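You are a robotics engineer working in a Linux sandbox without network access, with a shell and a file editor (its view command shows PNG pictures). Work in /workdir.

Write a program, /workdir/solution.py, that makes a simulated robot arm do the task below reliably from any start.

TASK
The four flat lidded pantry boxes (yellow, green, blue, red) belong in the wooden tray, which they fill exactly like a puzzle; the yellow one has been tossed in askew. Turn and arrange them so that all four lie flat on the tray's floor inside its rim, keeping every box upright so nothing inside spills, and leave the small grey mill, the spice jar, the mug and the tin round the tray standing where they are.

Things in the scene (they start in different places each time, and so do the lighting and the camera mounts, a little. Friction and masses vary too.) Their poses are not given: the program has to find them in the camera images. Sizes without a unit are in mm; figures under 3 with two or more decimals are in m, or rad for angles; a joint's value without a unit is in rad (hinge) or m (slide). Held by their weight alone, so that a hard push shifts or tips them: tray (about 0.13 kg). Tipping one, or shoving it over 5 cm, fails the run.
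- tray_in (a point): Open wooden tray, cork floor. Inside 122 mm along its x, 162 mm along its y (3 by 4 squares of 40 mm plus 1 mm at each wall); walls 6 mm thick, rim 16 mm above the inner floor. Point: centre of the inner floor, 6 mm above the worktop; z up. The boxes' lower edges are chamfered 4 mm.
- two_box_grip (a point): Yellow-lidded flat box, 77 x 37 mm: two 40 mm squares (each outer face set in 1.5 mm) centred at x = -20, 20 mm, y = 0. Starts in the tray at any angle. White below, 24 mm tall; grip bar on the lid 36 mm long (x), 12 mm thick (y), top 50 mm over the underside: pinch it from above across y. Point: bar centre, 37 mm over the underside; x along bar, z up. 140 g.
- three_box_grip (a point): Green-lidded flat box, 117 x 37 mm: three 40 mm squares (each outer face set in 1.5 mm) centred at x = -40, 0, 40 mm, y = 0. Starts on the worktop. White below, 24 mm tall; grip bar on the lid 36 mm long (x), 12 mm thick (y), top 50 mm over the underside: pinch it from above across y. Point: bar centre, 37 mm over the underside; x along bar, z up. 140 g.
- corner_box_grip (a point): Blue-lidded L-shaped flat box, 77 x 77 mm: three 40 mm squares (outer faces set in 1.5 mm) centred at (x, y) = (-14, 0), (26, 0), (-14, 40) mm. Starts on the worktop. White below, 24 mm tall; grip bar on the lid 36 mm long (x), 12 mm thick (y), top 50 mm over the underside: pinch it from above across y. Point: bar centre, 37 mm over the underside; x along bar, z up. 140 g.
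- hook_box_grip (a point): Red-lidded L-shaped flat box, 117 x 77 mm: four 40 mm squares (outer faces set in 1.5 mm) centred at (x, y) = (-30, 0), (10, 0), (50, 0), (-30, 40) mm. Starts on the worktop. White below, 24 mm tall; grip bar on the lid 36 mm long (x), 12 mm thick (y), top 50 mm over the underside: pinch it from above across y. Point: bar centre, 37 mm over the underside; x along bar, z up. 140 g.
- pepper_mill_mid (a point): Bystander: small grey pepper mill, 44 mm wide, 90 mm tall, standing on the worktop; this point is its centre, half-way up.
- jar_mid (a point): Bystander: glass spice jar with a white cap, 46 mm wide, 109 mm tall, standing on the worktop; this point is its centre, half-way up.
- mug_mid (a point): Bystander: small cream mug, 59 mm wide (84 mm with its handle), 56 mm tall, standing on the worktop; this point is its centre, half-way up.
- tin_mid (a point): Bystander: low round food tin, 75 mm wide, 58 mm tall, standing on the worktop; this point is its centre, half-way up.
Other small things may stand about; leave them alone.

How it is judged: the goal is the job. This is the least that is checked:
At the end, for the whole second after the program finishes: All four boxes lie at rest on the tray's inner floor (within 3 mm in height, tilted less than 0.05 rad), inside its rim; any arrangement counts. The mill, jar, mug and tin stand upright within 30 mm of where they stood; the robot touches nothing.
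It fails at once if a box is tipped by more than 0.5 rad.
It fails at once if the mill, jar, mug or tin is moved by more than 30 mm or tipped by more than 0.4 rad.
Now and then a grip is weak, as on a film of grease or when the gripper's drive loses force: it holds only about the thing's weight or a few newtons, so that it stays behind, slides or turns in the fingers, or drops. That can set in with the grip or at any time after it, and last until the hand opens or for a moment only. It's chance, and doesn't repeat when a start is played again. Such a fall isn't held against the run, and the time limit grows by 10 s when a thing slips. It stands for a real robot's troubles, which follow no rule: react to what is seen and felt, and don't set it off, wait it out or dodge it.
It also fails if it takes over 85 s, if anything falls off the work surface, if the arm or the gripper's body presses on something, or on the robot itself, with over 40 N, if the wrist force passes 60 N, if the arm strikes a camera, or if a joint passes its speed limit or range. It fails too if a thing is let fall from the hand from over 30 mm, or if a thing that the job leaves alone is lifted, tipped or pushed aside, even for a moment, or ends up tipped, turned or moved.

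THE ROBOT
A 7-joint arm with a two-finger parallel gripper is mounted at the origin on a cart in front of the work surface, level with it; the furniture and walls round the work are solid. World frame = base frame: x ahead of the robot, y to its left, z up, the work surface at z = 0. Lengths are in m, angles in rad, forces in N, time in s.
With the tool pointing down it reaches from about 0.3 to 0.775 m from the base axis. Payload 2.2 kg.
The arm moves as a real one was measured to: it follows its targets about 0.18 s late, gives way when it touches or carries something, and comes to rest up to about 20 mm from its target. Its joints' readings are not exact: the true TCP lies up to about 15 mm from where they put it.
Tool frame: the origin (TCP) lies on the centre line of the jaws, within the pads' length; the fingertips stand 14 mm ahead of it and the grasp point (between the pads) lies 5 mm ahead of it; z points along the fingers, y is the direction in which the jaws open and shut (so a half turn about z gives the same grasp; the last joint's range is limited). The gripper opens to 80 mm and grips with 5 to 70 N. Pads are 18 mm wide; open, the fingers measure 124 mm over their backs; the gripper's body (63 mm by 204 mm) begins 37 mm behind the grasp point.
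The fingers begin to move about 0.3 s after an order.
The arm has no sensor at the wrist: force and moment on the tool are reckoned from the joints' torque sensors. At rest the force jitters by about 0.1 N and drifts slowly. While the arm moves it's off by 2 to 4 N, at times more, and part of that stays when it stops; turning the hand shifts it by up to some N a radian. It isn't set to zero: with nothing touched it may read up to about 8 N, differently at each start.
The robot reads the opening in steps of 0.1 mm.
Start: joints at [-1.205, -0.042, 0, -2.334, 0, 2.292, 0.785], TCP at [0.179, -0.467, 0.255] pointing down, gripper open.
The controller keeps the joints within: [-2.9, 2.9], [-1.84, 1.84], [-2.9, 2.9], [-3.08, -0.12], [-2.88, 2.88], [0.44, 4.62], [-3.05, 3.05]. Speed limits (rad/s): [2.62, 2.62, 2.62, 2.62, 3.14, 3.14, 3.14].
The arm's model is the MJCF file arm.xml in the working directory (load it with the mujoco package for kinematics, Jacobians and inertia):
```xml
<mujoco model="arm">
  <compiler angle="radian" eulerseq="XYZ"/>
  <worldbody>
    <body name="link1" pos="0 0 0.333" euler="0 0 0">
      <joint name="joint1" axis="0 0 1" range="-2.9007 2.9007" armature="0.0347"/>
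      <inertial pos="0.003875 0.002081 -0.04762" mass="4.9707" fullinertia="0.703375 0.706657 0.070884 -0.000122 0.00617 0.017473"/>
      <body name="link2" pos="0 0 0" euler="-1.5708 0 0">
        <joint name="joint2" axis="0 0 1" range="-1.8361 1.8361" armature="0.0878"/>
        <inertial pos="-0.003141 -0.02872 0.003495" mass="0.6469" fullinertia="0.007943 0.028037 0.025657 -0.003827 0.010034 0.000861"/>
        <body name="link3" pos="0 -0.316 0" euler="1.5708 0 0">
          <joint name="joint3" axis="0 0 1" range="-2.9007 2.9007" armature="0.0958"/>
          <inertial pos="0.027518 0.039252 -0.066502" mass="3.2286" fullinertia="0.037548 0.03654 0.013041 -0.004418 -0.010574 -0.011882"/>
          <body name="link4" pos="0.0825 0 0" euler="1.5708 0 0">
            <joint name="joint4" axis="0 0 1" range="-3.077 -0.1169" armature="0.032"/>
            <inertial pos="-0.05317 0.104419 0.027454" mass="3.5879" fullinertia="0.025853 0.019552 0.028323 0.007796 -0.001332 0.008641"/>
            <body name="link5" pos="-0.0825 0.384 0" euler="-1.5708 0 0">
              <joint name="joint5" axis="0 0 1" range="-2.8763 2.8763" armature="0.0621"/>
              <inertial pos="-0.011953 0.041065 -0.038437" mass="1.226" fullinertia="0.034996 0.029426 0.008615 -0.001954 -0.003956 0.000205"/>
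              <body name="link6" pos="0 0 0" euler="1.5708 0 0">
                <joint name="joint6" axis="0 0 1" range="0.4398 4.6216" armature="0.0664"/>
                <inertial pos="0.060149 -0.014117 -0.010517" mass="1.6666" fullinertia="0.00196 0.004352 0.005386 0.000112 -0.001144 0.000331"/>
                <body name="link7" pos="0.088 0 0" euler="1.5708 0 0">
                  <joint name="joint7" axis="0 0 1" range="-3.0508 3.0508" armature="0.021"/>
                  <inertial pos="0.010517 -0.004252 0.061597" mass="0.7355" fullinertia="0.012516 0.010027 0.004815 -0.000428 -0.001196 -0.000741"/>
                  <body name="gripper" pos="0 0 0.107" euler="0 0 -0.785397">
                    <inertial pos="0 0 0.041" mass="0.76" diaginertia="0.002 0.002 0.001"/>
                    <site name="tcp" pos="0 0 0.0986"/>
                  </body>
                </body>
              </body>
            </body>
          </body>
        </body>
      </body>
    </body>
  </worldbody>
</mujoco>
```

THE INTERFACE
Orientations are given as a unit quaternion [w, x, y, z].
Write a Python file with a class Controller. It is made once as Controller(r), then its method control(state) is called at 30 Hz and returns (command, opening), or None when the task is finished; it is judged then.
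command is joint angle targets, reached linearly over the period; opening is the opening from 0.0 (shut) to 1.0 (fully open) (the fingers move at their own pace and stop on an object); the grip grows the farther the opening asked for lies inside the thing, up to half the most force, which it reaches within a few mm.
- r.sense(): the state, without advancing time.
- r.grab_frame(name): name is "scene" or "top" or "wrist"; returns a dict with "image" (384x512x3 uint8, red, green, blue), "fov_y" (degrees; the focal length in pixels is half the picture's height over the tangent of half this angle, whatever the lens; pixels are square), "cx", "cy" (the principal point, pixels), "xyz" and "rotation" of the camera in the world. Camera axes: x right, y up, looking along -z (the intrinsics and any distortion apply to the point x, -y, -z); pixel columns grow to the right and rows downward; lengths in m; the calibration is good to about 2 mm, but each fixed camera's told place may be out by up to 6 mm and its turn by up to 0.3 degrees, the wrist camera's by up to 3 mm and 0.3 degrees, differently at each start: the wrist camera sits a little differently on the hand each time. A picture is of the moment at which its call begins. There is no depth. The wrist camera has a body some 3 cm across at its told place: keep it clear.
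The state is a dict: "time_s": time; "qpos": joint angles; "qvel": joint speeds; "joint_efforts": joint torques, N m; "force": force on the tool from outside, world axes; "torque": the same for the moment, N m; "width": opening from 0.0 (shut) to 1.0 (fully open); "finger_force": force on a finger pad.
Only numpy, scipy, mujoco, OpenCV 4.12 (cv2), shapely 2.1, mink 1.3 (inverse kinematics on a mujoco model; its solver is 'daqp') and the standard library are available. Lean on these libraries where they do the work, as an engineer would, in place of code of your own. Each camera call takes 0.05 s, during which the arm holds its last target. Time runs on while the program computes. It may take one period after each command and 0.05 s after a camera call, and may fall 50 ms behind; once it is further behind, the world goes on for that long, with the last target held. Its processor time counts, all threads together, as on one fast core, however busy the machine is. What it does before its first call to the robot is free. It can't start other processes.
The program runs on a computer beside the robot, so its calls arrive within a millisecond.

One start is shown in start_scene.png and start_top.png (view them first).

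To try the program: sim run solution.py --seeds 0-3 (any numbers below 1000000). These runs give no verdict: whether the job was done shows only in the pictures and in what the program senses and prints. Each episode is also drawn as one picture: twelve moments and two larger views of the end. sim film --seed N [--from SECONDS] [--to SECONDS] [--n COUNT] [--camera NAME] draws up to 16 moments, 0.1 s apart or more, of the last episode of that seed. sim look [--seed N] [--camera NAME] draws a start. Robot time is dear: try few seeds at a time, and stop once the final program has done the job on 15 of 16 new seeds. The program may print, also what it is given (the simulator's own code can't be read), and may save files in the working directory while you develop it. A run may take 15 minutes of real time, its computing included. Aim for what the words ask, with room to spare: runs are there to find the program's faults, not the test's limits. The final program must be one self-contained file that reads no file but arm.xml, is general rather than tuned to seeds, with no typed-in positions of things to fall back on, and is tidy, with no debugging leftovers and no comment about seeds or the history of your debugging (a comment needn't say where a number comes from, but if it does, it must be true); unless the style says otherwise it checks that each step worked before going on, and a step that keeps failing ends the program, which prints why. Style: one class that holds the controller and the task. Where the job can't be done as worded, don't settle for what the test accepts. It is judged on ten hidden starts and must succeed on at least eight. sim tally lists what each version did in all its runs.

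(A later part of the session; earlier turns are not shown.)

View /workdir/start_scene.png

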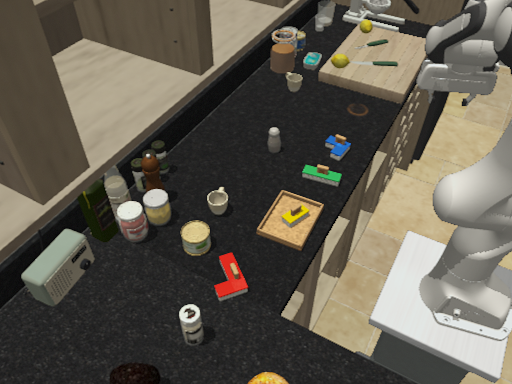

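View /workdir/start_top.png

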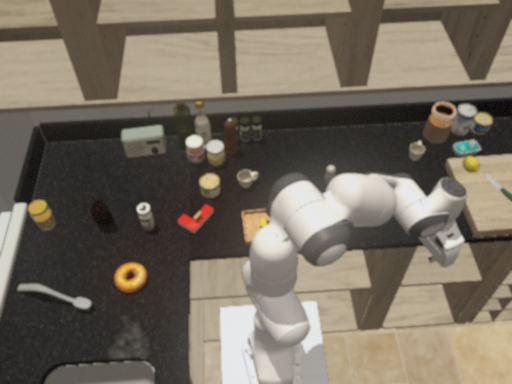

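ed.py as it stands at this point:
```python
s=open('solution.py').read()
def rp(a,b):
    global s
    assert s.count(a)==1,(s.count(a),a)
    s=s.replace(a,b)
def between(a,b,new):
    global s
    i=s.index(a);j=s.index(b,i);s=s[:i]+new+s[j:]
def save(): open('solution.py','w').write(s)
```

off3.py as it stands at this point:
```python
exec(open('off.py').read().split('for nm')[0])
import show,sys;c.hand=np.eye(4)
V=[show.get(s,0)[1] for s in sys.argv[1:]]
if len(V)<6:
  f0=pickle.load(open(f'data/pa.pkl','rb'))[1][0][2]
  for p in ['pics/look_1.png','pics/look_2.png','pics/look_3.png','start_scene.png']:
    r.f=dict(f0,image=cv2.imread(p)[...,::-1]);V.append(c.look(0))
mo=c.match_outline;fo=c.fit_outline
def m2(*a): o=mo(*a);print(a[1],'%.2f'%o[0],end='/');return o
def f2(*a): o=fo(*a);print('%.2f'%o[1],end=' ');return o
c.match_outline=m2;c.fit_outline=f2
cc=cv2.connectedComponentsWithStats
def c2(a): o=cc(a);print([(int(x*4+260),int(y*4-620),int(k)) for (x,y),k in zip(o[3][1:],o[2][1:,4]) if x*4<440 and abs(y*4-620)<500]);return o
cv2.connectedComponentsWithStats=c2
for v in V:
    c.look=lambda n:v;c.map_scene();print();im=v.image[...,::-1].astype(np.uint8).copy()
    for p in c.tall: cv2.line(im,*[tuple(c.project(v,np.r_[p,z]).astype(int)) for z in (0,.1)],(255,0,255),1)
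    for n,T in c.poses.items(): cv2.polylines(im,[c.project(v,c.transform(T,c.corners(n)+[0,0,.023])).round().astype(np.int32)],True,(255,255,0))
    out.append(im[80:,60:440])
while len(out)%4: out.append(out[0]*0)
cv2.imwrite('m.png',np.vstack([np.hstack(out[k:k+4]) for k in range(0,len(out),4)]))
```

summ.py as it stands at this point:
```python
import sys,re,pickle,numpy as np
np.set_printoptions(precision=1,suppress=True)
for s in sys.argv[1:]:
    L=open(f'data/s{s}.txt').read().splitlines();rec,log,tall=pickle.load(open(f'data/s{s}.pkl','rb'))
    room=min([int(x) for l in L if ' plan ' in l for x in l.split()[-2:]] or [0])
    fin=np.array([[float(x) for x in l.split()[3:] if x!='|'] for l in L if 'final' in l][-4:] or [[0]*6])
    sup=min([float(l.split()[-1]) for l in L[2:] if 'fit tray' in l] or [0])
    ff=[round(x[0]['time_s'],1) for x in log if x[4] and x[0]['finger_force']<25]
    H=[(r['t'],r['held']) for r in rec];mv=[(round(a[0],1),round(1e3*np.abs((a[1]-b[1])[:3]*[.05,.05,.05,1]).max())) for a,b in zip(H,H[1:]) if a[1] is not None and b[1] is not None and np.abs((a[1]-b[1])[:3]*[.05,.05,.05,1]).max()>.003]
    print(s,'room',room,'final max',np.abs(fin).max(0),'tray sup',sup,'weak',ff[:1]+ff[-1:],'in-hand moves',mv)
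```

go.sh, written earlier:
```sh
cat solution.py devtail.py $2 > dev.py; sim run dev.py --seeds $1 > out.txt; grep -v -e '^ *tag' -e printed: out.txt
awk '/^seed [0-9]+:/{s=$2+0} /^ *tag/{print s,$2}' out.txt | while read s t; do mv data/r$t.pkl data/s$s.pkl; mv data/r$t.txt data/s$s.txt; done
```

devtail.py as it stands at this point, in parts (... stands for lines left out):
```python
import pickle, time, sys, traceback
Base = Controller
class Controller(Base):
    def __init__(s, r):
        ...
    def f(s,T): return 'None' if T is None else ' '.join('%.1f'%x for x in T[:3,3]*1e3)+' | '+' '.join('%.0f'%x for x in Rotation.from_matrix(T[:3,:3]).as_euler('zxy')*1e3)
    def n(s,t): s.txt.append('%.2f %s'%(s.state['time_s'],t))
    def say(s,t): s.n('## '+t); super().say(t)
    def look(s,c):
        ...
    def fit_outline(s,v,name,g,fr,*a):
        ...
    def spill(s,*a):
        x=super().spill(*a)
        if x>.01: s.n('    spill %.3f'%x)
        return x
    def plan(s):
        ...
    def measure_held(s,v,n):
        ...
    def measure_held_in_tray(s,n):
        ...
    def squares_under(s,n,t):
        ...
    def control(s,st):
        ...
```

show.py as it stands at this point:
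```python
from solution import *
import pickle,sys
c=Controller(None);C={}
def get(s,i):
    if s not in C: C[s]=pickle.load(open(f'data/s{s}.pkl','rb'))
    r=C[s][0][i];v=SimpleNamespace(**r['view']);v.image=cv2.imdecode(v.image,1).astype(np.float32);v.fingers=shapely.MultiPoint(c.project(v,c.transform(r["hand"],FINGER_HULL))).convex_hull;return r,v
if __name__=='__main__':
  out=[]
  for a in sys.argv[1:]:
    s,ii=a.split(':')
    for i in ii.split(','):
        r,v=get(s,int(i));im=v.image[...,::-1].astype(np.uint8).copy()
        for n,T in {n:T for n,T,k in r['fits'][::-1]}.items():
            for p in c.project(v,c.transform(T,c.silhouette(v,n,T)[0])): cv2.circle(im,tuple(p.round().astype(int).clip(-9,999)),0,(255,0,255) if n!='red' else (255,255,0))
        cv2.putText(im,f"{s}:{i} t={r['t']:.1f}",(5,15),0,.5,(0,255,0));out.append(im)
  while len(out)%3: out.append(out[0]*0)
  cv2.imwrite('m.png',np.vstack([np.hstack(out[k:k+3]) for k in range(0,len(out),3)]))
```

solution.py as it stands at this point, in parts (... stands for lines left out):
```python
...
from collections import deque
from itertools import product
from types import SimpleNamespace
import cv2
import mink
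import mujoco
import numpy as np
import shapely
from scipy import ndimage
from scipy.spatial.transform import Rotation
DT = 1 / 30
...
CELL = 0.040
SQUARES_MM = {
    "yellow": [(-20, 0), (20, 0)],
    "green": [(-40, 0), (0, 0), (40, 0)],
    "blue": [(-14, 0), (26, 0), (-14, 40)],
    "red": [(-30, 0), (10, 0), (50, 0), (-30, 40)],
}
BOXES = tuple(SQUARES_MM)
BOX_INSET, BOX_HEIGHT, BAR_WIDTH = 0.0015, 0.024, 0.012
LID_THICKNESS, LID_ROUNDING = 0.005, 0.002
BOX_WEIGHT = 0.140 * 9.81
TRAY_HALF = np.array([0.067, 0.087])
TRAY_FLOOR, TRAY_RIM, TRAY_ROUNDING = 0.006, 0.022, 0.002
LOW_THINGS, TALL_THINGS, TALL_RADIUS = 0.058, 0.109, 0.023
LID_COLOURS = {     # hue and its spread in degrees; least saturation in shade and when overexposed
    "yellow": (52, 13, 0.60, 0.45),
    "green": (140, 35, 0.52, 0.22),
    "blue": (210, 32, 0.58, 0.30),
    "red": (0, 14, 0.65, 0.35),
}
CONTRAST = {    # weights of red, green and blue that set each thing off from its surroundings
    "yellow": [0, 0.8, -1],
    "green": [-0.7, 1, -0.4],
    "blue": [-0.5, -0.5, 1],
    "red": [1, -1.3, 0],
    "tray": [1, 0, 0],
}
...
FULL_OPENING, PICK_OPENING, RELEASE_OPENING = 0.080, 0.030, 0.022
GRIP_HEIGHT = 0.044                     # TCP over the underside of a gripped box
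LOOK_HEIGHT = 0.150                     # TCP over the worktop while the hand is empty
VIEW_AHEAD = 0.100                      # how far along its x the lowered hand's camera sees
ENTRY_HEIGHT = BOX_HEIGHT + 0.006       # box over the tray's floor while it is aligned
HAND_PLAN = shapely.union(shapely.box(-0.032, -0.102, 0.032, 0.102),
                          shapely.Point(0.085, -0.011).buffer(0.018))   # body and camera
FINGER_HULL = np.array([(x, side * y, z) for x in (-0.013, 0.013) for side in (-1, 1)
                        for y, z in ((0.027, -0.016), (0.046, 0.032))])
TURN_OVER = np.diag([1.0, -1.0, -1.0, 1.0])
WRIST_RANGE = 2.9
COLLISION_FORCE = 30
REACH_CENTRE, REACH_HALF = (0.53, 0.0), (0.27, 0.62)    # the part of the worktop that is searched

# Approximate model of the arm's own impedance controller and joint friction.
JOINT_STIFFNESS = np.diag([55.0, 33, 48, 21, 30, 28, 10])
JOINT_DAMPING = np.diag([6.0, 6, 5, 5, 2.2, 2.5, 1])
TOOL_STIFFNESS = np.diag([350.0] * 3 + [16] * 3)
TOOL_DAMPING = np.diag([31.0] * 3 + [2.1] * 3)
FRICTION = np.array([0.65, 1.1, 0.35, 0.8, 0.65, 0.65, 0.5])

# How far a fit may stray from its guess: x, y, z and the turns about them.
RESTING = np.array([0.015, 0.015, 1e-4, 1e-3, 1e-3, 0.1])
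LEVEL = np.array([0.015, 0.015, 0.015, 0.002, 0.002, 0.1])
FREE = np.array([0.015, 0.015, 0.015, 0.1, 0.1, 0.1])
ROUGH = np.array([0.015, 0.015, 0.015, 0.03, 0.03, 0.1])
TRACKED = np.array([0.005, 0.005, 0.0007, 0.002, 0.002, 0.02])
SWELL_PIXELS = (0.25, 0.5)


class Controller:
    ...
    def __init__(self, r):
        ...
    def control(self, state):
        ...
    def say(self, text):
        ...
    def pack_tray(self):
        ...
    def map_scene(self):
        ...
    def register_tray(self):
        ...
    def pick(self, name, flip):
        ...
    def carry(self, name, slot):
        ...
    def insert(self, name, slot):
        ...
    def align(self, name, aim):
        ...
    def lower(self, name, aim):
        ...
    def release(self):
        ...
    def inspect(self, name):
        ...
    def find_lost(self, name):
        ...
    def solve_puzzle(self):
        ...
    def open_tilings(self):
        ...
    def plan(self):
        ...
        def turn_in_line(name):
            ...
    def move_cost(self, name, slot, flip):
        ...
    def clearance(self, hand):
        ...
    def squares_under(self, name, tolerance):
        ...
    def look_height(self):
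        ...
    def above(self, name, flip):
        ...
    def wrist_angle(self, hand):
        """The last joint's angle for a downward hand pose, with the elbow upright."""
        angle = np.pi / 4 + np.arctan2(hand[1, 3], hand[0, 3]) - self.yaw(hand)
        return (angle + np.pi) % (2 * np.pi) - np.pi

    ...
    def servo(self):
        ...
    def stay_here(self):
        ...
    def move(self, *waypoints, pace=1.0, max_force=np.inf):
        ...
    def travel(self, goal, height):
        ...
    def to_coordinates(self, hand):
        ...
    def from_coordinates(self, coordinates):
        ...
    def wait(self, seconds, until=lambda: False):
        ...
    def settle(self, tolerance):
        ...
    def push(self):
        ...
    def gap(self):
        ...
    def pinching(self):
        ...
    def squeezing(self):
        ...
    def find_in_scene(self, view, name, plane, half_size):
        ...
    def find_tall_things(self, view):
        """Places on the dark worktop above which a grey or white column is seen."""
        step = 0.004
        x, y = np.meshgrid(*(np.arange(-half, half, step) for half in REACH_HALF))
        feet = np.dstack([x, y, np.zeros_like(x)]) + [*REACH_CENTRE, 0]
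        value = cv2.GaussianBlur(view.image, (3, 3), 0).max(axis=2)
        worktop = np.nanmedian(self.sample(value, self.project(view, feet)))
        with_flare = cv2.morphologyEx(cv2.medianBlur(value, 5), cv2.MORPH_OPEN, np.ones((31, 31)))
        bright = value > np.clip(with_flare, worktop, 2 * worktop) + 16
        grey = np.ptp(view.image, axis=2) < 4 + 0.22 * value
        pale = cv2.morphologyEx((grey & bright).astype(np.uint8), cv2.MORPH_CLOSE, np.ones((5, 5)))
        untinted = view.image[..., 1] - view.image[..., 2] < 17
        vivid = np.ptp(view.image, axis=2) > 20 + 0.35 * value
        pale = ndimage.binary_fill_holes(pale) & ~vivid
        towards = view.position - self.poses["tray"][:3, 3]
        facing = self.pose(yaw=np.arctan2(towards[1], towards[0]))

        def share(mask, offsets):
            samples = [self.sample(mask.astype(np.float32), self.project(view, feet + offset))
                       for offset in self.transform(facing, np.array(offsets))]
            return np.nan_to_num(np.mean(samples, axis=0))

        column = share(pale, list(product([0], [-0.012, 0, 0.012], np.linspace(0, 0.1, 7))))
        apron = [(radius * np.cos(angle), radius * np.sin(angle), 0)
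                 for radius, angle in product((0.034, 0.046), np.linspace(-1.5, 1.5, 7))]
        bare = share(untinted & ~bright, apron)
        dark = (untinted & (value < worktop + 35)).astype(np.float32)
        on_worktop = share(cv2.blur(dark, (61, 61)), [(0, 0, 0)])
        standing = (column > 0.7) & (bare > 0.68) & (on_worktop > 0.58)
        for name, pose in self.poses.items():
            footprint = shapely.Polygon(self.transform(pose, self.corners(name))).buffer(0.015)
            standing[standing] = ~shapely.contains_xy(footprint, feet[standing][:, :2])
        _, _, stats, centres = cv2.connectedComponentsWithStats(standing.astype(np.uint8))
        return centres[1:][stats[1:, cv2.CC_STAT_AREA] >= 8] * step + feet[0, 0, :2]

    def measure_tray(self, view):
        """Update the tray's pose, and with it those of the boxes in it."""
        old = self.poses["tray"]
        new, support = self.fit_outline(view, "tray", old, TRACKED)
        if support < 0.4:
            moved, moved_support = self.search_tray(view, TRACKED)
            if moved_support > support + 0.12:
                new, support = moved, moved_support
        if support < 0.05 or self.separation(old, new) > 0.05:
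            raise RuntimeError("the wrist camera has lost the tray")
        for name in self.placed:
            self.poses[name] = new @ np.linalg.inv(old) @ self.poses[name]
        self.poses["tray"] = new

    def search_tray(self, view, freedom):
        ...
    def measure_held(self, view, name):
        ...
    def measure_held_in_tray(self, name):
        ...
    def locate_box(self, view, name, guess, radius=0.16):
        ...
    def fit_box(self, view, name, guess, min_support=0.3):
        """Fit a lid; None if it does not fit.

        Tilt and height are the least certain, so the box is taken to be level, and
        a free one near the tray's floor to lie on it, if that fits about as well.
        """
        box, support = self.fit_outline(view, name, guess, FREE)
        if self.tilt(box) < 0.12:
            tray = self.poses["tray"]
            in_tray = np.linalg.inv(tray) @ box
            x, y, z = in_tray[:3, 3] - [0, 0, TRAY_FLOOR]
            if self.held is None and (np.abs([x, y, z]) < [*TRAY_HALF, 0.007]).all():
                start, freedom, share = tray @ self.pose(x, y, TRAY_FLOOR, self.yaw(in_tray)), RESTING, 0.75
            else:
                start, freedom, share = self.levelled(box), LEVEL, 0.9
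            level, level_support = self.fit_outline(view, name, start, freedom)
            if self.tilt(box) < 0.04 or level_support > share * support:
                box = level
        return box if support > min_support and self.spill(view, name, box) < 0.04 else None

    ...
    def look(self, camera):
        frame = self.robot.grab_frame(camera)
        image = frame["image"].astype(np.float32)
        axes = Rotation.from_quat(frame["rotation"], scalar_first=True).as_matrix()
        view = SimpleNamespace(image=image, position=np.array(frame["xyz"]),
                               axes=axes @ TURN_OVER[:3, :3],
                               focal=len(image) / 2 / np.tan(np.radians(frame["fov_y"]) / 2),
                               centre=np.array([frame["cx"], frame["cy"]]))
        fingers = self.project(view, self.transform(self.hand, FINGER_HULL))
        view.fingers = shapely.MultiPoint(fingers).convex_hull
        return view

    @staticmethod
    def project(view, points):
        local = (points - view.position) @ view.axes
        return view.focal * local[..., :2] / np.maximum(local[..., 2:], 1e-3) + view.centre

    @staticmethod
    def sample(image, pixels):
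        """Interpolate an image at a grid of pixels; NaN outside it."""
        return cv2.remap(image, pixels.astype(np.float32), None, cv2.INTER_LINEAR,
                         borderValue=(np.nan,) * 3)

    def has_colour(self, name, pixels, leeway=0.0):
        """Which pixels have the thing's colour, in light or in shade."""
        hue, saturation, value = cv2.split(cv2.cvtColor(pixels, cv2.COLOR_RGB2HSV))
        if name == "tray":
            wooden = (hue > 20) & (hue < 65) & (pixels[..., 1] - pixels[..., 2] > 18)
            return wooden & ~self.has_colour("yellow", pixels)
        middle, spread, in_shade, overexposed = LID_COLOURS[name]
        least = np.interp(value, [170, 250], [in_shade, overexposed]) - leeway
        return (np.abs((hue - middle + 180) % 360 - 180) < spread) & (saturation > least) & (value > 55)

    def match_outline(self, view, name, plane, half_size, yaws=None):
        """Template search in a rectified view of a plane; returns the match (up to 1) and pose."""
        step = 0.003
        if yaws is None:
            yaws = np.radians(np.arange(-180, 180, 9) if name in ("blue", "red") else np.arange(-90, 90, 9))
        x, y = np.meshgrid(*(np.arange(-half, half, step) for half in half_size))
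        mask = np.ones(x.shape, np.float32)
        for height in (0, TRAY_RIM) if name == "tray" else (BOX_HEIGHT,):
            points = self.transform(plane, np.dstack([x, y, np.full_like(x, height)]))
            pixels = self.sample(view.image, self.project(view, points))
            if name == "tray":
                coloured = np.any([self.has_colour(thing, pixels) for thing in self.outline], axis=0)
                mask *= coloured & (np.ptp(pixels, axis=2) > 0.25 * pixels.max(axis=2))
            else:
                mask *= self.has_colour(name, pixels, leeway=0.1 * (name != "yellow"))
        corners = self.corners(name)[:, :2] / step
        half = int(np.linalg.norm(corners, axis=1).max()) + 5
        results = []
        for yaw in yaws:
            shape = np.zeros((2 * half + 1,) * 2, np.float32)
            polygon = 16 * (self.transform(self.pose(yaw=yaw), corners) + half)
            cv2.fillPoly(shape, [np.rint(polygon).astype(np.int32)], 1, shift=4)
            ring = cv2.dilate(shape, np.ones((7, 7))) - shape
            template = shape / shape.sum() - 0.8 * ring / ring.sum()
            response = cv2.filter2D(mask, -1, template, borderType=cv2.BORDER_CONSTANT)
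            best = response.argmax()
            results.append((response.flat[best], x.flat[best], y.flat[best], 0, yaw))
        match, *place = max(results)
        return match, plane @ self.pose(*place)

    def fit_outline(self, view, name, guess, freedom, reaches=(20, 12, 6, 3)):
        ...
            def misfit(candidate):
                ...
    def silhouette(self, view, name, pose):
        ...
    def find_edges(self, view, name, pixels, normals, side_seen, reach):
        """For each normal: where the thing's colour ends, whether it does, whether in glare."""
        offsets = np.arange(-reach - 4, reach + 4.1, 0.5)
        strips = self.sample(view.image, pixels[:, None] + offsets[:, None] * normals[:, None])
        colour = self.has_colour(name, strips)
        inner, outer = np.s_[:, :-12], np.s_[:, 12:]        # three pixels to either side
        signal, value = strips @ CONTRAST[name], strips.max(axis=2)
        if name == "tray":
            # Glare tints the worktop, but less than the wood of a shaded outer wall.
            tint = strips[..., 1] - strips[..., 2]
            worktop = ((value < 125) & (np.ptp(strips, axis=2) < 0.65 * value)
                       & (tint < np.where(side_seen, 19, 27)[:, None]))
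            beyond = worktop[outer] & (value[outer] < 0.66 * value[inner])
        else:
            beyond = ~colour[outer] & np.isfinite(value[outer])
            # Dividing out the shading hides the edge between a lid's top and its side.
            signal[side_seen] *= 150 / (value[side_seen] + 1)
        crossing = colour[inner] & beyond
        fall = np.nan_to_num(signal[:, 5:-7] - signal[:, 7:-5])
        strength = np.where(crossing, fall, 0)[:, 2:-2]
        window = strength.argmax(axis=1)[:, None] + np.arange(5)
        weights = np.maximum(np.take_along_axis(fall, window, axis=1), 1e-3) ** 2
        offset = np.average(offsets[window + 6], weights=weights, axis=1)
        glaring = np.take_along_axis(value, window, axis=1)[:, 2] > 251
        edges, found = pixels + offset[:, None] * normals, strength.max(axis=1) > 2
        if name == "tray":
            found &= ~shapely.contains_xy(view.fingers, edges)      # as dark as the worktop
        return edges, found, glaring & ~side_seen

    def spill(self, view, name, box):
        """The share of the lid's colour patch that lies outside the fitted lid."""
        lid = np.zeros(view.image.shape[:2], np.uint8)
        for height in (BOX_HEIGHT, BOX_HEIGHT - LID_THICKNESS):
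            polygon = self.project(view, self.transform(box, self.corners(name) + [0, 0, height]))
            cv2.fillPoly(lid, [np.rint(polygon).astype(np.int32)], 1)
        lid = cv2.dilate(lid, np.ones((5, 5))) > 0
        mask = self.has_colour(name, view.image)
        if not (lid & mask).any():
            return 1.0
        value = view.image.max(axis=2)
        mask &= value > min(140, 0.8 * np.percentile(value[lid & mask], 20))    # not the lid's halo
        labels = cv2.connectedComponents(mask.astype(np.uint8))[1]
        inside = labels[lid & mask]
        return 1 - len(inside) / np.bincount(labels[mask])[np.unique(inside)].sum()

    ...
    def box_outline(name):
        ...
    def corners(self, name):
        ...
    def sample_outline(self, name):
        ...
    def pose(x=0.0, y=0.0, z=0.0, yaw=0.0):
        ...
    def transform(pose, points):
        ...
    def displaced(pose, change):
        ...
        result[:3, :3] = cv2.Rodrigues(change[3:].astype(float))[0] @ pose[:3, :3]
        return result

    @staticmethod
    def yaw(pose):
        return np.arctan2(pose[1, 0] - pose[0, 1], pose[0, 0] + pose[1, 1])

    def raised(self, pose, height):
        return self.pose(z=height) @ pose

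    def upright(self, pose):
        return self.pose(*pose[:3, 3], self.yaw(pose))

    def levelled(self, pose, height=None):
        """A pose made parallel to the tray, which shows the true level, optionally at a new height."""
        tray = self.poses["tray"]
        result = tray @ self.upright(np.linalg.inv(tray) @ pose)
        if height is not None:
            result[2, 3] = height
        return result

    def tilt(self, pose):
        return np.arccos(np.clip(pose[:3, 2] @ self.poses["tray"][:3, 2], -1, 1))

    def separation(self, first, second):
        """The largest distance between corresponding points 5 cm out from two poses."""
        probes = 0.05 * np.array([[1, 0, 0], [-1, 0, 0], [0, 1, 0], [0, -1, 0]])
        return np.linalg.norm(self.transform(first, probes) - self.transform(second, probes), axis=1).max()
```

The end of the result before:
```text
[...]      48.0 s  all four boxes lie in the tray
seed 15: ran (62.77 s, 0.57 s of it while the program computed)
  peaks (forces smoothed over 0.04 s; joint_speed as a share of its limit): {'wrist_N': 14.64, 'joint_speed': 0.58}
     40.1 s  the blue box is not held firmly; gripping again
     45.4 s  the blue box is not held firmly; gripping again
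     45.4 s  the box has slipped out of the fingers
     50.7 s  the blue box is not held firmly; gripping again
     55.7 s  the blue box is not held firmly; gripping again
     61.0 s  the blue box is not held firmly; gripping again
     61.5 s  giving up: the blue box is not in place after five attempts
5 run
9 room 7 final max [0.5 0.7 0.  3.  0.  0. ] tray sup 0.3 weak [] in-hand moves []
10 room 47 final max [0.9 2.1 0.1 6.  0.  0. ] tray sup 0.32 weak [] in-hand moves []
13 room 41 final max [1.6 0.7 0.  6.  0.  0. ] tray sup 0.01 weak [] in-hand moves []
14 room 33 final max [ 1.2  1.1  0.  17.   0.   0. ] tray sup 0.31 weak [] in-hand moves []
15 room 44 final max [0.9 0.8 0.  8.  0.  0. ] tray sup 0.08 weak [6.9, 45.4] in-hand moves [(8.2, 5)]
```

```bash
cd /workdir; awk '$1>12&&$1<18.3' data/s9.txt | head -50; awk '$1>35&&$1<40.2' data/s15.txt | head -50; grep -B3 -A1 -E 'fit tray.* 0\.0.$' data/s1[35].txt; N(){ awk -v a=$2 -v b=$3 '$2=="look"&&$1>a&&$1<b{print $3}' data/s$1.txt | paste -sd,; }; python show.py 9:$(N 9 14 22) 15:$(N 15 37.3 40.2)
```

View /workdir/m.png

```text
12.67 look 10 measure_held_in_tray<measure_held_in_tray
12.67     fit yellow 510.2 -74.4 12.5 | 158 -14 -21  0.54
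12.67     fit yellow 510.6 -74.4 12.3 | 158 -14 -33  0.54
12.67   held True 0.5 -1.3 -46.2 | 1 -0 -1 gap 11.8 ff 26.8
12.67     fit tray 482.8 -18.7 6.3 | 157 -14 -33  0.30
12.67     fit tray 482.8 -18.7 6.3 | 157 -14 -33  0.30
12.67   rel -1.1 0.6 -1.6 | 1 -0 0 F [-2.2  2.4 -1.6]
14.08 look 11 inspect<pack_tray
14.08     fit tray 484.4 -21.1 5.9 | 152 -15 -31  0.79
14.08     fit yellow 511.2 -76.9 11.5 | 156 -24 -2  1.00
14.08     fit yellow 512.5 -76.7 13.6 | 154 -15 -31  1.00
14.08   final yellow -0.5 0.7 -0.0 | 3 -0 0
14.08 ## in place: yellow
14.08 plan red -40.0 -10.0 6.0 | -1571 0 0 flip 0.0 room 9 61
15.83 look 12 pick<pack_tray
15.83     fit red 444.5 224.0 9.1 | 1500 8 -36  1.00
15.83     fit red 444.3 223.4 7.7 | 1502 -15 -31  0.99
17.25 look 13 pick<pack_tray
17.25     fit red 441.3 224.4 7.5 | 1502 3 -32  0.59
17.25     fit red 441.1 224.0 6.8 | 1506 -14 -31  0.50
17.25     spill 0.038
18.23 look 14 pick<pack_tray
18.23     fit red 441.4 225.0 7.6 | 1503 4 -34  0.50
18.23     fit red 441.2 224.5 6.7 | 1505 -14 -31  0.51
18.23     spill 0.040
18.23     fit red 441.4 224.9 7.5 | 1503 4 -34  0.49
18.23     fit red 441.2 224.5 6.7 | 1505 -14 -31  0.51
18.23     spill 0.040
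18.23     fit red 440.4 228.9 6.7 | 1484 121 21  0.39
18.23     fit red 441.9 207.9 15.5 | 1593 -350 -0  0.04
18.23     fit red 440.2 233.3 7.2 | 1470 224 47  0.34
18.23     fit red 441.4 225.0 7.6 | 1503 4 -34  0.49
18.23     fit red 441.2 224.5 6.7 | 1505 -14 -31  0.51
18.23     spill 0.040
18.23     fit red 441.4 224.9 7.6 | 1504 4 -34  0.48
18.23     fit red 441.2 224.5 6.7 | 1505 -14 -31  0.51
18.23     spill 0.040
18.23     fit red 440.1 232.1 6.6 | 1472 199 39  0.32
18.23     fit red 441.3 224.6 7.2 | 1509 -4 -28  0.45
18.23     fit red 441.2 224.5 6.7 | 1506 -14 -31  0.51
18.23     spill 0.040
18.23     fit red 444.2 249.5 6.1 | 1506 534 -86  0.31
18.23   held False 0.2 -1.0 -45.4 | 2 0 1 gap 11.7 ff 35.0
18.23 ## the red box is not held firmly; gripping again
36.67 look 28 pick<pack_tray
36.67     fit blue 469.0 -398.6 11.2 | 2432 -34 3  0.89
36.67     fit blue 469.4 -398.2 11.4 | 2426 -7 -21  0.90
38.12 look 29 pick<pack_tray
38.12     fit blue 469.1 -395.9 9.4 | 2433 -24 3  0.66
38.12     fit blue 469.5 -395.8 9.9 | 2423 -7 -20  0.65
39.07 look 30 pick<pack_tray
39.07     fit blue 469.1 -396.9 10.0 | 2437 -26 17  0.47
39.07     fit blue 469.9 -396.8 10.5 | 2420 -7 -20  0.44
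39.07   held True 2.5 2.0 -44.4 | 3136 1 -3 gap 11.7 ff 34.9
39.65 look 31 pick<pack_tray
39.65     fit blue 472.2 -399.1 26.6 | 2432 -12 -5  0.53
39.65     fit blue 473.1 -401.1 30.1 | 2440 -7 -21  0.36
39.65   held True 4.1 0.9 -41.2 | -3127 2 1 gap 11.7 ff 34.9
40.13 ## the blue box is not held firmly; gripping again
data/s13.txt-35.32     fit green 474.0 -43.9 13.5 | 2990 -11 -26  0.69
data/s13.txt-35.32   held True 1.2 -1.8 -44.6 | -3140 1 -2 gap 11.8 ff 34.9
data/s13.txt-35.32     fit tray 482.5 15.6 7.8 | -153 -11 -25  0.32
data/s13.txt:35.32     fit tray 475.6 9.3 7.8 | 35 -11 -25  0.01
data/s13.txt-35.32   rel -0.8 0.1 -0.8 | 1 0 1 F [ 0.4  2.  -1.4]
--
data/s13.txt-47.87     fit red 525.2 22.5 14.6 | 1418 -12 -25  0.57
data/s13.txt-47.87   held True 1.2 -1.8 -45.5 | -2 -1 1 gap 11.7 ff 34.9
data/s13.txt-47.87     fit tray 484.2 18.6 6.8 | -155 -11 -25  0.34
data/s13.txt:47.87     fit tray 480.6 26.0 5.9 | -443 -10 -26  0.01
data/s13.txt-47.87   rel 0.2 -0.0 0.8 | 2 0 1 F [4.4 0.7 1.7]
--
data/s15.txt-33.40     fit green 459.2 -41.0 13.9 | -287 -6 -20  0.68
data/s15.txt-33.40   held True 1.7 2.4 -45.1 | 1 -0 3 gap 11.7 ff 35.0
data/s15.txt-33.40     fit tray 476.9 17.1 7.7 | -284 -6 -20  0.33
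data/s15.txt:33.40     fit tray 466.5 -18.8 7.6 | -284 -7 -20  0.08
data/s15.txt-33.40   rel -0.6 -0.8 0.2 | -3 -0 0 F [-2.   0.6  1.2]
```

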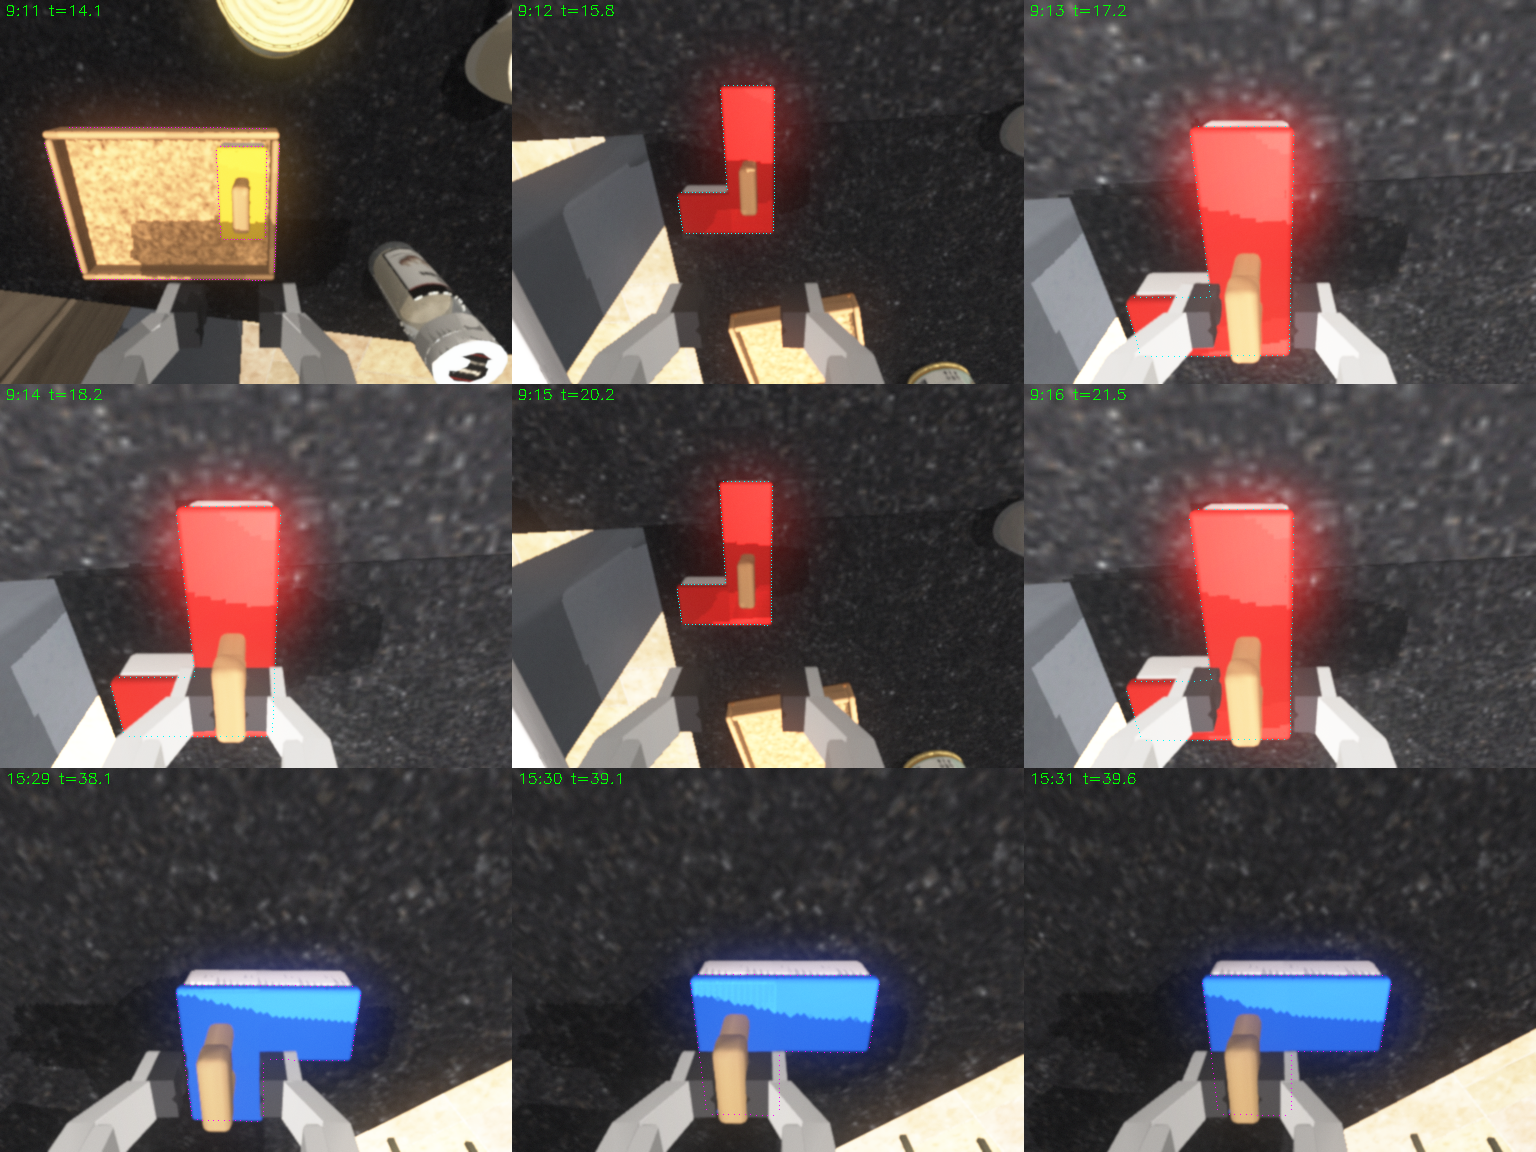

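```bash
cd /workdir; python - <<'E'
from ed import *
rp('''            beyond = ~colour[outer] & np.isfinite(value[outer])
''','''            halo = value[outer] < np.minimum(self.halo_limit(value[colour & (offsets < -1)]),
                                             0.88 * value[inner])
            beyond = (~colour[outer] | halo) & np.isfinite(value[outer])
''')
rp('''        mask &= value > min(140, 0.8 * np.percentile(value[lid & mask], 20))    # not the lid's halo
''','''        mask &= value > self.halo_limit(value[lid & mask])
''')
rp('''    def spill(self''','''    @staticmethod
    def halo_limit(lid_values):
        """Glare spreads a lid's colour round it, but darker than this."""
        return 0.88 * np.percentile(lid_values, 20) if len(lid_values) else 0.0

    def spill(self''')
between("    def levelled(self","    def separation",'''    def level_at(self, pose):
        """A truly level frame: the tray's, turned with the arm, whose errors make it seem tilted."""
        tray = self.poses["tray"]
        return self.pose(yaw=self.bearing(pose) - self.bearing(tray)) @ tray

    def levelled(self, pose, height=None):
        level = self.level_at(pose)
        result = level @ self.upright(np.linalg.inv(level) @ pose)
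        if height is not None:
            result[2, 3] = height
        return result

    def tilt(self, pose):
        return np.arccos(np.clip(pose[:3, 2] @ self.level_at(pose)[:3, 2], -1, 1))

''')
rp('''    def raised(self''','''    @staticmethod
    def bearing(pose):
        return np.arctan2(pose[1, 3], pose[0, 3])

    def raised(self''')
rp("np.arctan2(hand[1, 3], hand[0, 3])","self.bearing(hand)")
rp('''                start, freedom, share = self.levelled(box), LEVEL, 0.9
''','''                start, freedom, share = self.levelled(box), LEVEL, 0.9
''')
rp("if self.tilt(box) < 0.04 or level_support > share * support:","if level_support > share * support:")
rp("LEVEL = np.array([0.015, 0.015, 0.015,","LEVEL = np.array([0.015, 0.015, 0.002,")
rp("box) < 0.04 else","box) < 0.05 else")
rp("        if support < 0.4:\n            moved","        if support < 0.28:\n            moved")
save()
s=open('ev.py').read().replace("    H+=","    [print('   ',n,np.array(x).T*1e3) for n,x in h.items() if np.ptp(x,axis=0).max()>.0022]\n    H+=");open('ev.py','w').write(s)
E
python ev.py $(seq 4 15); sed 's/^        return centres\[1:\]/        print([(round(x*4+260),round(y*4-620),round(float(on_worktop[round(y),round(x)]),2)) for (x,y),k in zip(centres[1:],stats[1:,4]) if k>7 and x<105 and abs(y-155)<120])\n&/' solution.py > sol2.py; python -c "
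import sol2,show
c=sol2.Controller(None)
for s in range(4,16): c.look=lambda n:show.get(s,0)[1];c.map_scene()"
```

```text
4 reg 0.86 sep 9 z 4 track sup min 0.39 step max 4.1
5 reg 0.96 sep 8 z 5 track sup min 0.30 step max 5.6
    red [[  1.    1.7   1.8   1.5   1.4   1.5]
 [ -0.6  -0.8  -0.9  -0.5  -0.9  -0.9]
 [-45.  -46.4 -46.9 -47.  -47.2 -47.1]]
6 reg 0.92 sep 11 z 8 track sup min 0.31 step max 4.2
7 reg 1.00 sep 19 z 8 track sup min 0.30 step max 3.1
    red [[  1.3   1.4  -0.6  -0.5  -0.4  -0.5]
 [  0.2   0.4   0.7   0.8   0.8   0.6]
 [-45.8 -45.8 -49.7 -49.6 -49.5 -49.4]]
8 reg 0.95 sep 8 z 7 track sup min 0.32 step max 3.4
    yellow [[  1.6   0.6   0.6   0.6   0.7   0.6   1.9   2.    2.    2.    1.9   1.5   1.7   5.1   1.7   1.9   1.9   1.9   1.5]
 [  0.9   0.8   0.9   0.9   1.1   1.    1.2   1.1   1.    1.    1.2   1.2   1.    2.    1.    1.    1.    1.2   1.1]
 [-45.6 -44.9 -45.  -44.7 -44.5 -44.7 -45.4 -45.  -44.8 -44.5 -44.6 -45.3 -44.3 -44.3 -44.  -43.6 -43.6 -43.9 -44.7]]
    red [[  0.9   1.    1.8   1.7   1.6]
 [  1.1   1.    1.6   1.5   1.5]
 [-44.5 -44.5 -49.9 -49.8 -49.9]]
9 reg 1.00 sep 20 z 8 track sup min 0.30 step max 3.1
10 reg 0.85 sep 18 z 6 none 10 7 yellow
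none 10 8 yellow
none 10 9 yellow
track sup min 0.32 step max 4.9
11 reg 0.84 sep 17 z 6 track sup min 0.31 step max 5.5
    yellow [[  1.   -0.3   1.4   1.4   1.4   1.4   1.4   1.4]
 [ -0.9  -0.9  -0.9  -0.9  -1.   -0.8  -0.9  -0.9]
 [-44.7 -61.5 -44.1 -43.9 -43.5 -43.7 -43.6 -43.5]]
12 reg 0.95 sep 12 z 8 track sup min 0.38 step max 2.8
13 reg 1.00 sep 17 z 8 track sup min 0.32 step max 4.2
14 reg 0.99 sep 17 z 7 track sup min 0.31 step max 3.1
15 reg 1.00 sep 20 z 8 track sup min 0.33 step max 2.4
    yellow [[  0.1   0.3   0.2   0.1   0.1   0. ]
 [  2.5   2.4   2.6   2.6   2.6   2.5]
 [-45.8 -45.7 -50.6 -50.4 -50.3 -50.4]]
held ptp mean/max [0.7 0.3 1.5] [ 4.5  1.1 18. ] rest z [-0.1 -0.  -0.   0.   2.3] tilt [ 12.4  29.8 128.6] spill 0.039081193172754825
[(645, -217, 0.9), (481, 227, 0.84), (314, 252, 0.64), (634, 309, 0.85)]
[(659, -298, 0.93), (318, 259, 0.61), (640, 303, 0.83), (476, 414, 0.82)]
[(644, 8, 0.83), (310, 260, 0.62), (635, 290, 0.9), (451, 416, 0.81)]
[(447, -389, 0.81), (637, -255, 0.87), (643, -39, 0.9), (305, 259, 0.63)]
[(450, -223, 0.83), (640, -20, 0.87), (652, 235, 0.84), (316, 256, 0.63)]
[(445, -211, 0.76), (619, -210, 0.76), (647, 256, 0.9), (297, 268, 0.63)]
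[(637, -50, 0.79), (627, 270, 0.85), (481, 411, 0.82)]
[(497, -398, 0.81), (627, -261, 0.86), (295, 260, 0.63), (630, 281, 0.89)]
[(485, -388, 0.83), (656, -216, 0.9), (316, 250, 0.64), (648, 288, 0.9)]
[(454, -228, 0.79), (624, -214, 0.79), (628, 254, 0.89), (297, 264, 0.63)]
[(441, -208, 0.74), (661, -12, 0.9), (316, 260, 0.63), (620, 296, 0.83)]
[(627, -212, 0.87), (640, -40, 0.82), (297, 264, 0.62), (476, 415, 0.82)]
```

```bash
cd /workdir; sed -i 's/on_worktop > 0.58/on_worktop > 0.65/' solution.py; python off3.py | cut -c77- | grep .; cat > dbg.py <<'E'
from show import *
fo=c.fit_outline;sp=c.spill
def f2(v,n,*a): T,k=fo(v,n,*a);print('  ',n,((np.linalg.inv(r['hand'])@T)[:3,3]*1e3).round(1),'tilt %.3f sup %.2f'%(c.tilt(T),k));return T,k
def s2(*a): x=sp(*a);print('   spill %.3f'%x);return x
c.fit_outline=f2;c.spill=s2;o=[]
for a in sys.argv[1:]:
    s,i,n=a.split(':');r,v=get(s,int(i));c.poses=dict(r['poses']);c.held=r['held'];print(a);c.fit_box(v,n,[T for m,T,k in r['fits'] if m==n][0])
    im=v.image[...,::-1].astype(np.uint8);m=im.copy();m[c.has_colour(n,v.image)]=(255,0,255);o.append(np.vstack([im,m]))
cv2.imwrite('m.png',np.hstack(o))
E
python dbg.py 10:7:yellow 10:9:yellow 8:43:yellow; sed -n '/look 6 /,/look 9 /p' data/s10.txt | head -50
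```

View /workdir/m.png

```text
 [(593, -292, 87), (622, 48, 72), (434, 197, 101)]
 [(614, -172, 93), (648, 4, 70), (441, 242, 97), (304, 277, 16)]
 [(426, -378, 125), (621, 12, 105), (635, 262, 65), (303, 262, 15)]
 [(619, -282, 69), (628, 42, 105), (296, 248, 1), (472, 400, 104), (492, 372, 1), (504, 372, 1)]
10:7:yellow
   yellow [ -1.2   1.9 -46.2] tilt 0.015 sup 0.53
   yellow [ -1.6   1.7 -45.9] tilt 0.000 sup 0.51
   spill 0.120
10:9:yellow
   yellow [ -1.3   1.8 -46.2] tilt 0.007 sup 0.53
   yellow [ -1.4   1.7 -46.1] tilt 0.000 sup 0.51
   spill 0.273
8:43:yellow
   yellow [  5.1   2.  -44.3] tilt 0.100 sup 0.50
   yellow [  2.    1.1 -43.5] tilt 0.000 sup 0.45
   spill 0.000
9.18 look 6 measure_held_in_tray<measure_held_in_tray
9.18     fit yellow 501.9 -50.8 83.0 | -227 -14 -54  0.51
9.18     fit yellow 501.3 -50.8 82.4 | -230 -12 -29  0.51
9.18   held True -1.3 1.7 -45.6 | -3140 1 -1 gap 11.8 ff 35.0
9.18     fit tray 488.1 -25.7 4.9 | -221 -12 -29  0.88
9.18   rel 0.7 -2.0 70.7 | -9 0 -0 F [ 3.   3.7 -0.1]
10.12 look 7 measure_held_in_tray<measure_held_in_tray
10.12     fit yellow 502.0 -49.4 40.7 | -214 -16 -10  0.53
10.12     fit yellow 502.5 -49.3 41.2 | -211 -12 -29  0.51
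10.12     spill 0.115
10.12     fit yellow 503.8 -49.6 42.3 | -209 -24 -79  0.49
10.12     fit yellow 502.5 -49.3 41.1 | -212 -13 -29  0.51
10.12     spill 0.115
10.12     fit yellow 501.4 -49.5 40.3 | -219 -19 11  0.54
10.12     fit yellow 502.5 -49.3 41.2 | -211 -12 -29  0.51
10.12     spill 0.115
10.12     fit yellow 508.5 -51.0 47.5 | -206 -86 -295  0.38
10.12     fit yellow 490.6 -46.4 37.4 | -191 66 297  0.46
10.12     spill 0.115
10.12     fit yellow 502.2 -49.5 40.7 | -214 -19 -13  0.51
10.12     fit yellow 502.5 -49.3 41.2 | -211 -12 -29  0.51
10.12     spill 0.115
10.12     fit yellow 503.9 -49.7 42.4 | -211 -31 -81  0.50
10.12     fit yellow 502.5 -49.3 41.2 | -212 -12 -29  0.51
10.12     spill 0.115
10.12     fit yellow 501.3 -49.4 40.1 | -218 -17 16  0.54
10.12     fit yellow 502.5 -49.3 41.2 | -212 -12 -29  0.51
10.12     spill 0.115
10.12     fit yellow 508.3 -51.0 47.1 | -206 -84 -281  0.38
10.12     fit yellow 482.9 -44.6 36.1 | -166 99 481  0.58
10.12     spill 0.133
10.12   held False -1.3 1.7 -45.6 | -3140 1 -1 gap 11.8 ff 35.0
10.53 look 8 measure_held_in_tray<measure_held_in_tray
10.53     fit yellow 502.2 -49.4 40.3 | -215 -17 -19  0.51
10.53     fit yellow 502.4 -49.2 40.6 | -214 -12 -29  0.51
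10.53     spill 0.263
10.53     fit yellow 503.7 -49.6 42.0 | -211 -26 -82  0.49
10.53     fit yellow 502.4 -49.2 40.7 | -214 -12 -29  0.51
10.53     spill 0.263
10.53     fit yellow 501.2 -49.3 39.9 | -219 -15 11  0.53
10.53     fit yellow 502.4 -49.3 40.6 | -214 -12 -29  0.51
10.53     spill 0.263
10.53     fit yellow 508.2 -50.9 47.4 | -207 -83 -295  0.36
10.53     fit yellow 491.6 -46.6 37.5 | -196 61 266  0.49
10.53     spill 0.262
10.53     fit yellow 502.0 -49.4 40.1 | -216 -18 -12  0.53
10.53     fit yellow 502.4 -49.2 40.7 | -213 -12 -29  0.51
10.53     spill 0.263
10.53     fit yellow 503.5 -49.5 41.6 | -210 -23 -71  0.47
10.53     fit yellow 502.4 -49.2 40.7 | -213 -13 -29  0.51
```

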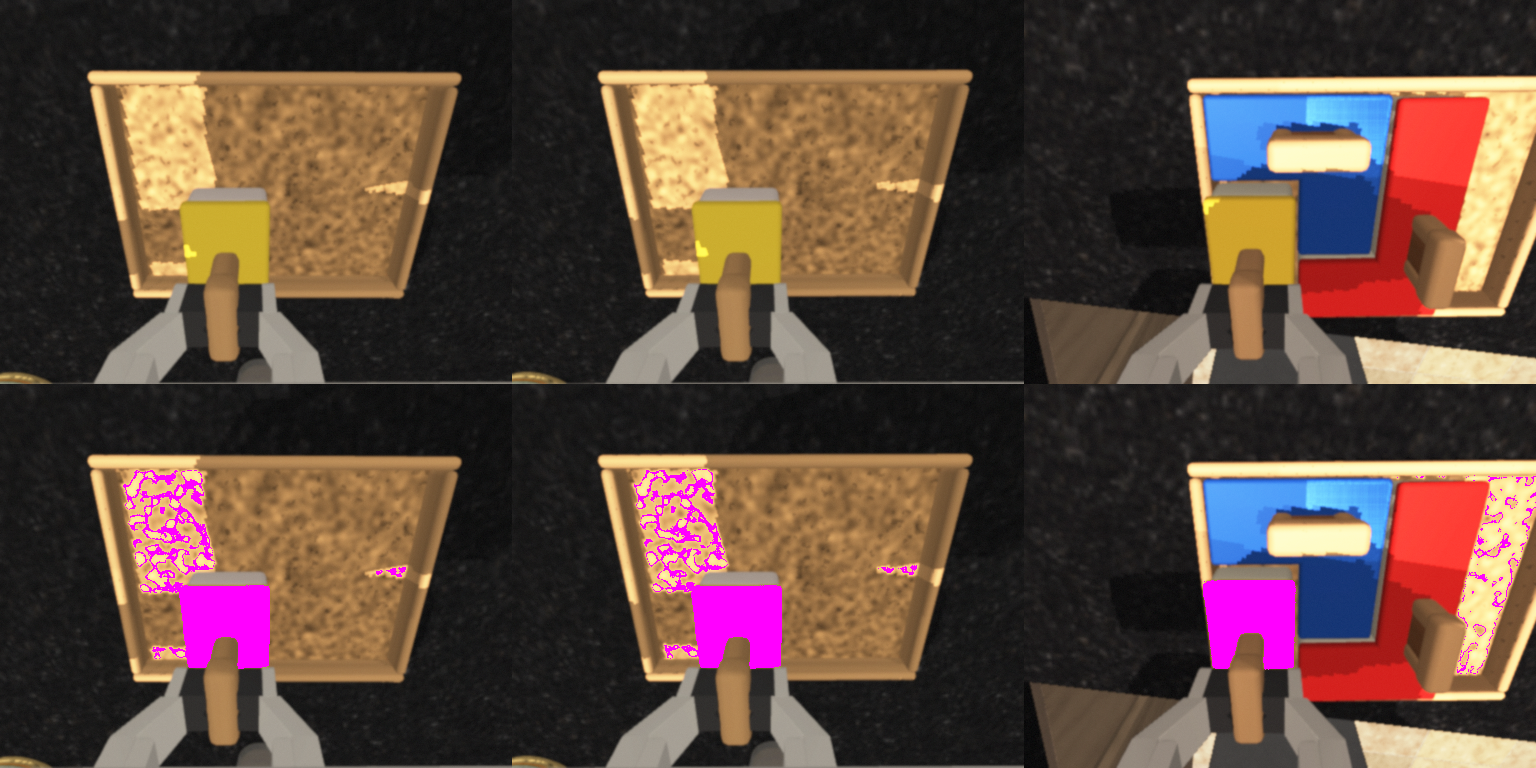

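```bash
cd /workdir; python - <<'E'
from ed import *
rp('''        least = np.interp(value, [170, 250], [in_shade, overexposed]) - leeway
''','''        # Yellow pales only once its green is overexposed too; until then it must differ from cork.
        exposure, onset = (pixels[..., 1], 230) if name == "yellow" else (value, 170)
        least = np.interp(exposure, [onset, 250], [in_shade, overexposed]) - leeway
''')
rp('''        if name == "tray":
            found &= ~shapely.contains_xy(view.fingers, edges)      # as dark as the worktop
''','''        found &= ~shapely.contains_xy(view.fingers if name == "tray" else view.fingertips, edges)
''')
rp('''        fingers = self.project(view, self.transform(self.hand, FINGER_HULL))
        view.fingers = shapely.MultiPoint(fingers).convex_hull
''','''        view.fingers, view.fingertips = (
            shapely.MultiPoint(self.project(view, self.transform(self.hand, hull))).convex_hull
            for hull in (FINGER_HULL, FINGERTIP_HULL))
''')
rp("TURN_OVER = ","FINGERTIP_HULL = np.array(list(product((0.002, 0.013), (-0.025, 0.025), (-0.016, -0.004))))\nTURN_OVER = ")
rp("LEVEL, 0.9\n","LEVEL, 0.86\n")
save()
E
sed -i 's/convex_hull;return r,v/convex_hull;v.fingertips=shapely.MultiPoint(c.project(v,c.transform(r["hand"],FINGERTIP_HULL))).convex_hull;return r,v/' show.py
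python ev.py $(seq 4 15) | grep -v '^ \['; bash go.sh 9,15,16,17,18,19 | grep -v -e 'in place: ' -e drawn; python summ.py 9 15 16 17 18 19
```

```text
4 reg 0.86 sep 9 z 4 track sup min 0.39 step max 4.1
5 reg 0.96 sep 8 z 5 track sup min 0.30 step max 5.6
    red [[  1.    1.7   1.8   1.5   1.4   1.5]
6 reg 0.92 sep 11 z 8 track sup min 0.31 step max 4.2
7 reg 1.00 sep 19 z 8 track sup min 0.30 step max 3.0
    red [[  1.4   1.5  -0.5  -0.5  -0.4  -0.5]
8 reg 0.95 sep 8 z 7 track sup min 0.33 step max 3.4
    yellow [[  1.6   0.7   0.6   0.7   0.7   0.6   2.    2.    2.1   2.1   2.    1.6   1.8   2.7   1.9   1.9   1.9   1.9   1.5]
    red [[  0.9   0.9   0.1   1.7   1.6]
9 reg 1.00 sep 20 z 8 track sup min 0.30 step max 3.1
10 reg 0.85 sep 18 z 6 track sup min 0.32 step max 4.9
11 reg 0.84 sep 17 z 6 track sup min 0.31 step max 5.5
    yellow [[  1.1  -0.3   1.5   1.4   1.4   1.3   1.4   1.4]
12 reg 0.95 sep 12 z 8 none 12 39 green
track sup min 0.38 step max 2.8
13 reg 1.00 sep 17 z 8 track sup min 0.32 step max 4.1
14 reg 0.99 sep 17 z 7 track sup min 0.31 step max 3.1
15 reg 1.00 sep 20 z 8 track sup min 0.33 step max 2.4
    yellow [[  0.2   0.3   0.2   0.1   0.1   0. ]
    blue [[  2.4   2.2   2.3   1.5   1.5   0.2   0.1   1.    0.9]
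held ptp mean/max [0.6 0.3 1.5] [ 2.2  0.8 18. ] rest z [-0.1 -0.  -0.   0.   0.1] tilt [ 12.4  28.4 101.6] spill 0.0
seed 9: ran (51.84 s, 0.86 s of it while the program computed)
  peaks (forces smoothed over 0.04 s; joint_speed as a share of its limit): {'wrist_N': 7.87, 'joint_speed': 0.58}
     50.3 s  all four boxes lie in the tray
seed 15: ran (52.19 s, 0.69 s of it while the program computed)
  peaks (forces smoothed over 0.04 s; joint_speed as a share of its limit): {'wrist_N': 12.29, 'joint_speed': 0.58}
     17.8 s  the red box is not held firmly; gripping again
     17.8 s  the box has slipped out of the fingers
     50.7 s  all four boxes lie in the tray
seed 16: ran (51.24 s, 0.81 s of it while the program computed)
  peaks (forces smoothed over 0.04 s; joint_speed as a share of its limit): {'wrist_N': 9.1, 'joint_speed': 0.57}
     49.7 s  all four boxes lie in the tray
seed 17: ran (53.43 s, 0.68 s of it while the program computed)
  peaks (forces smoothed over 0.04 s; joint_speed as a share of its limit): {'wrist_N': 21.18, 'joint_speed': 0.55}
     28.6 s  the blue box is not held firmly; gripping again
     28.6 s  the box has slipped out of the fingers
     52.0 s  all four boxes lie in the tray
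seed 18: ran (48.63 s, 0.78 s of it while the program computed)
  peaks (forces smoothed over 0.04 s; joint_speed as a share of its limit): {'wrist_N': 8.31, 'joint_speed': 0.59}
     47.2 s  all four boxes lie in the tray
seed 19: ran (49.21 s, 0.69 s of it while the program computed)
  peaks (forces smoothed over 0.04 s; joint_speed as a share of its limit): {'wrist_N': 5.41, 'joint_speed': 0.61}
     47.7 s  all four boxes lie in the tray
6 run
9 room 3 final max [1.7 1.3 0.  8.  0.  0. ] tray sup 0.31 weak [] in-hand moves []
15 room 44 final max [ 0.8  1.5  0.  13.   0.   0. ] tray sup 0.29 weak [17.0, 17.7] in-hand moves []
16 room 49 final max [1.4 1.4 0.  6.  0.  0. ] tray sup 0.36 weak [] in-hand moves []
17 room 40 final max [1.2 1.  0.  5.  0.  0. ] tray sup 0.38 weak [8.0, 28.5] in-hand moves []
18 room 40 final max [1.1 1.  0.  7.  0.  0. ] tray sup 0.34 weak [31.6, 33.6] in-hand moves []
19 room 48 final max [ 1.5  1.7  0.  13.   0.   0. ] tray sup 0.32 weak [] in-hand moves []
```

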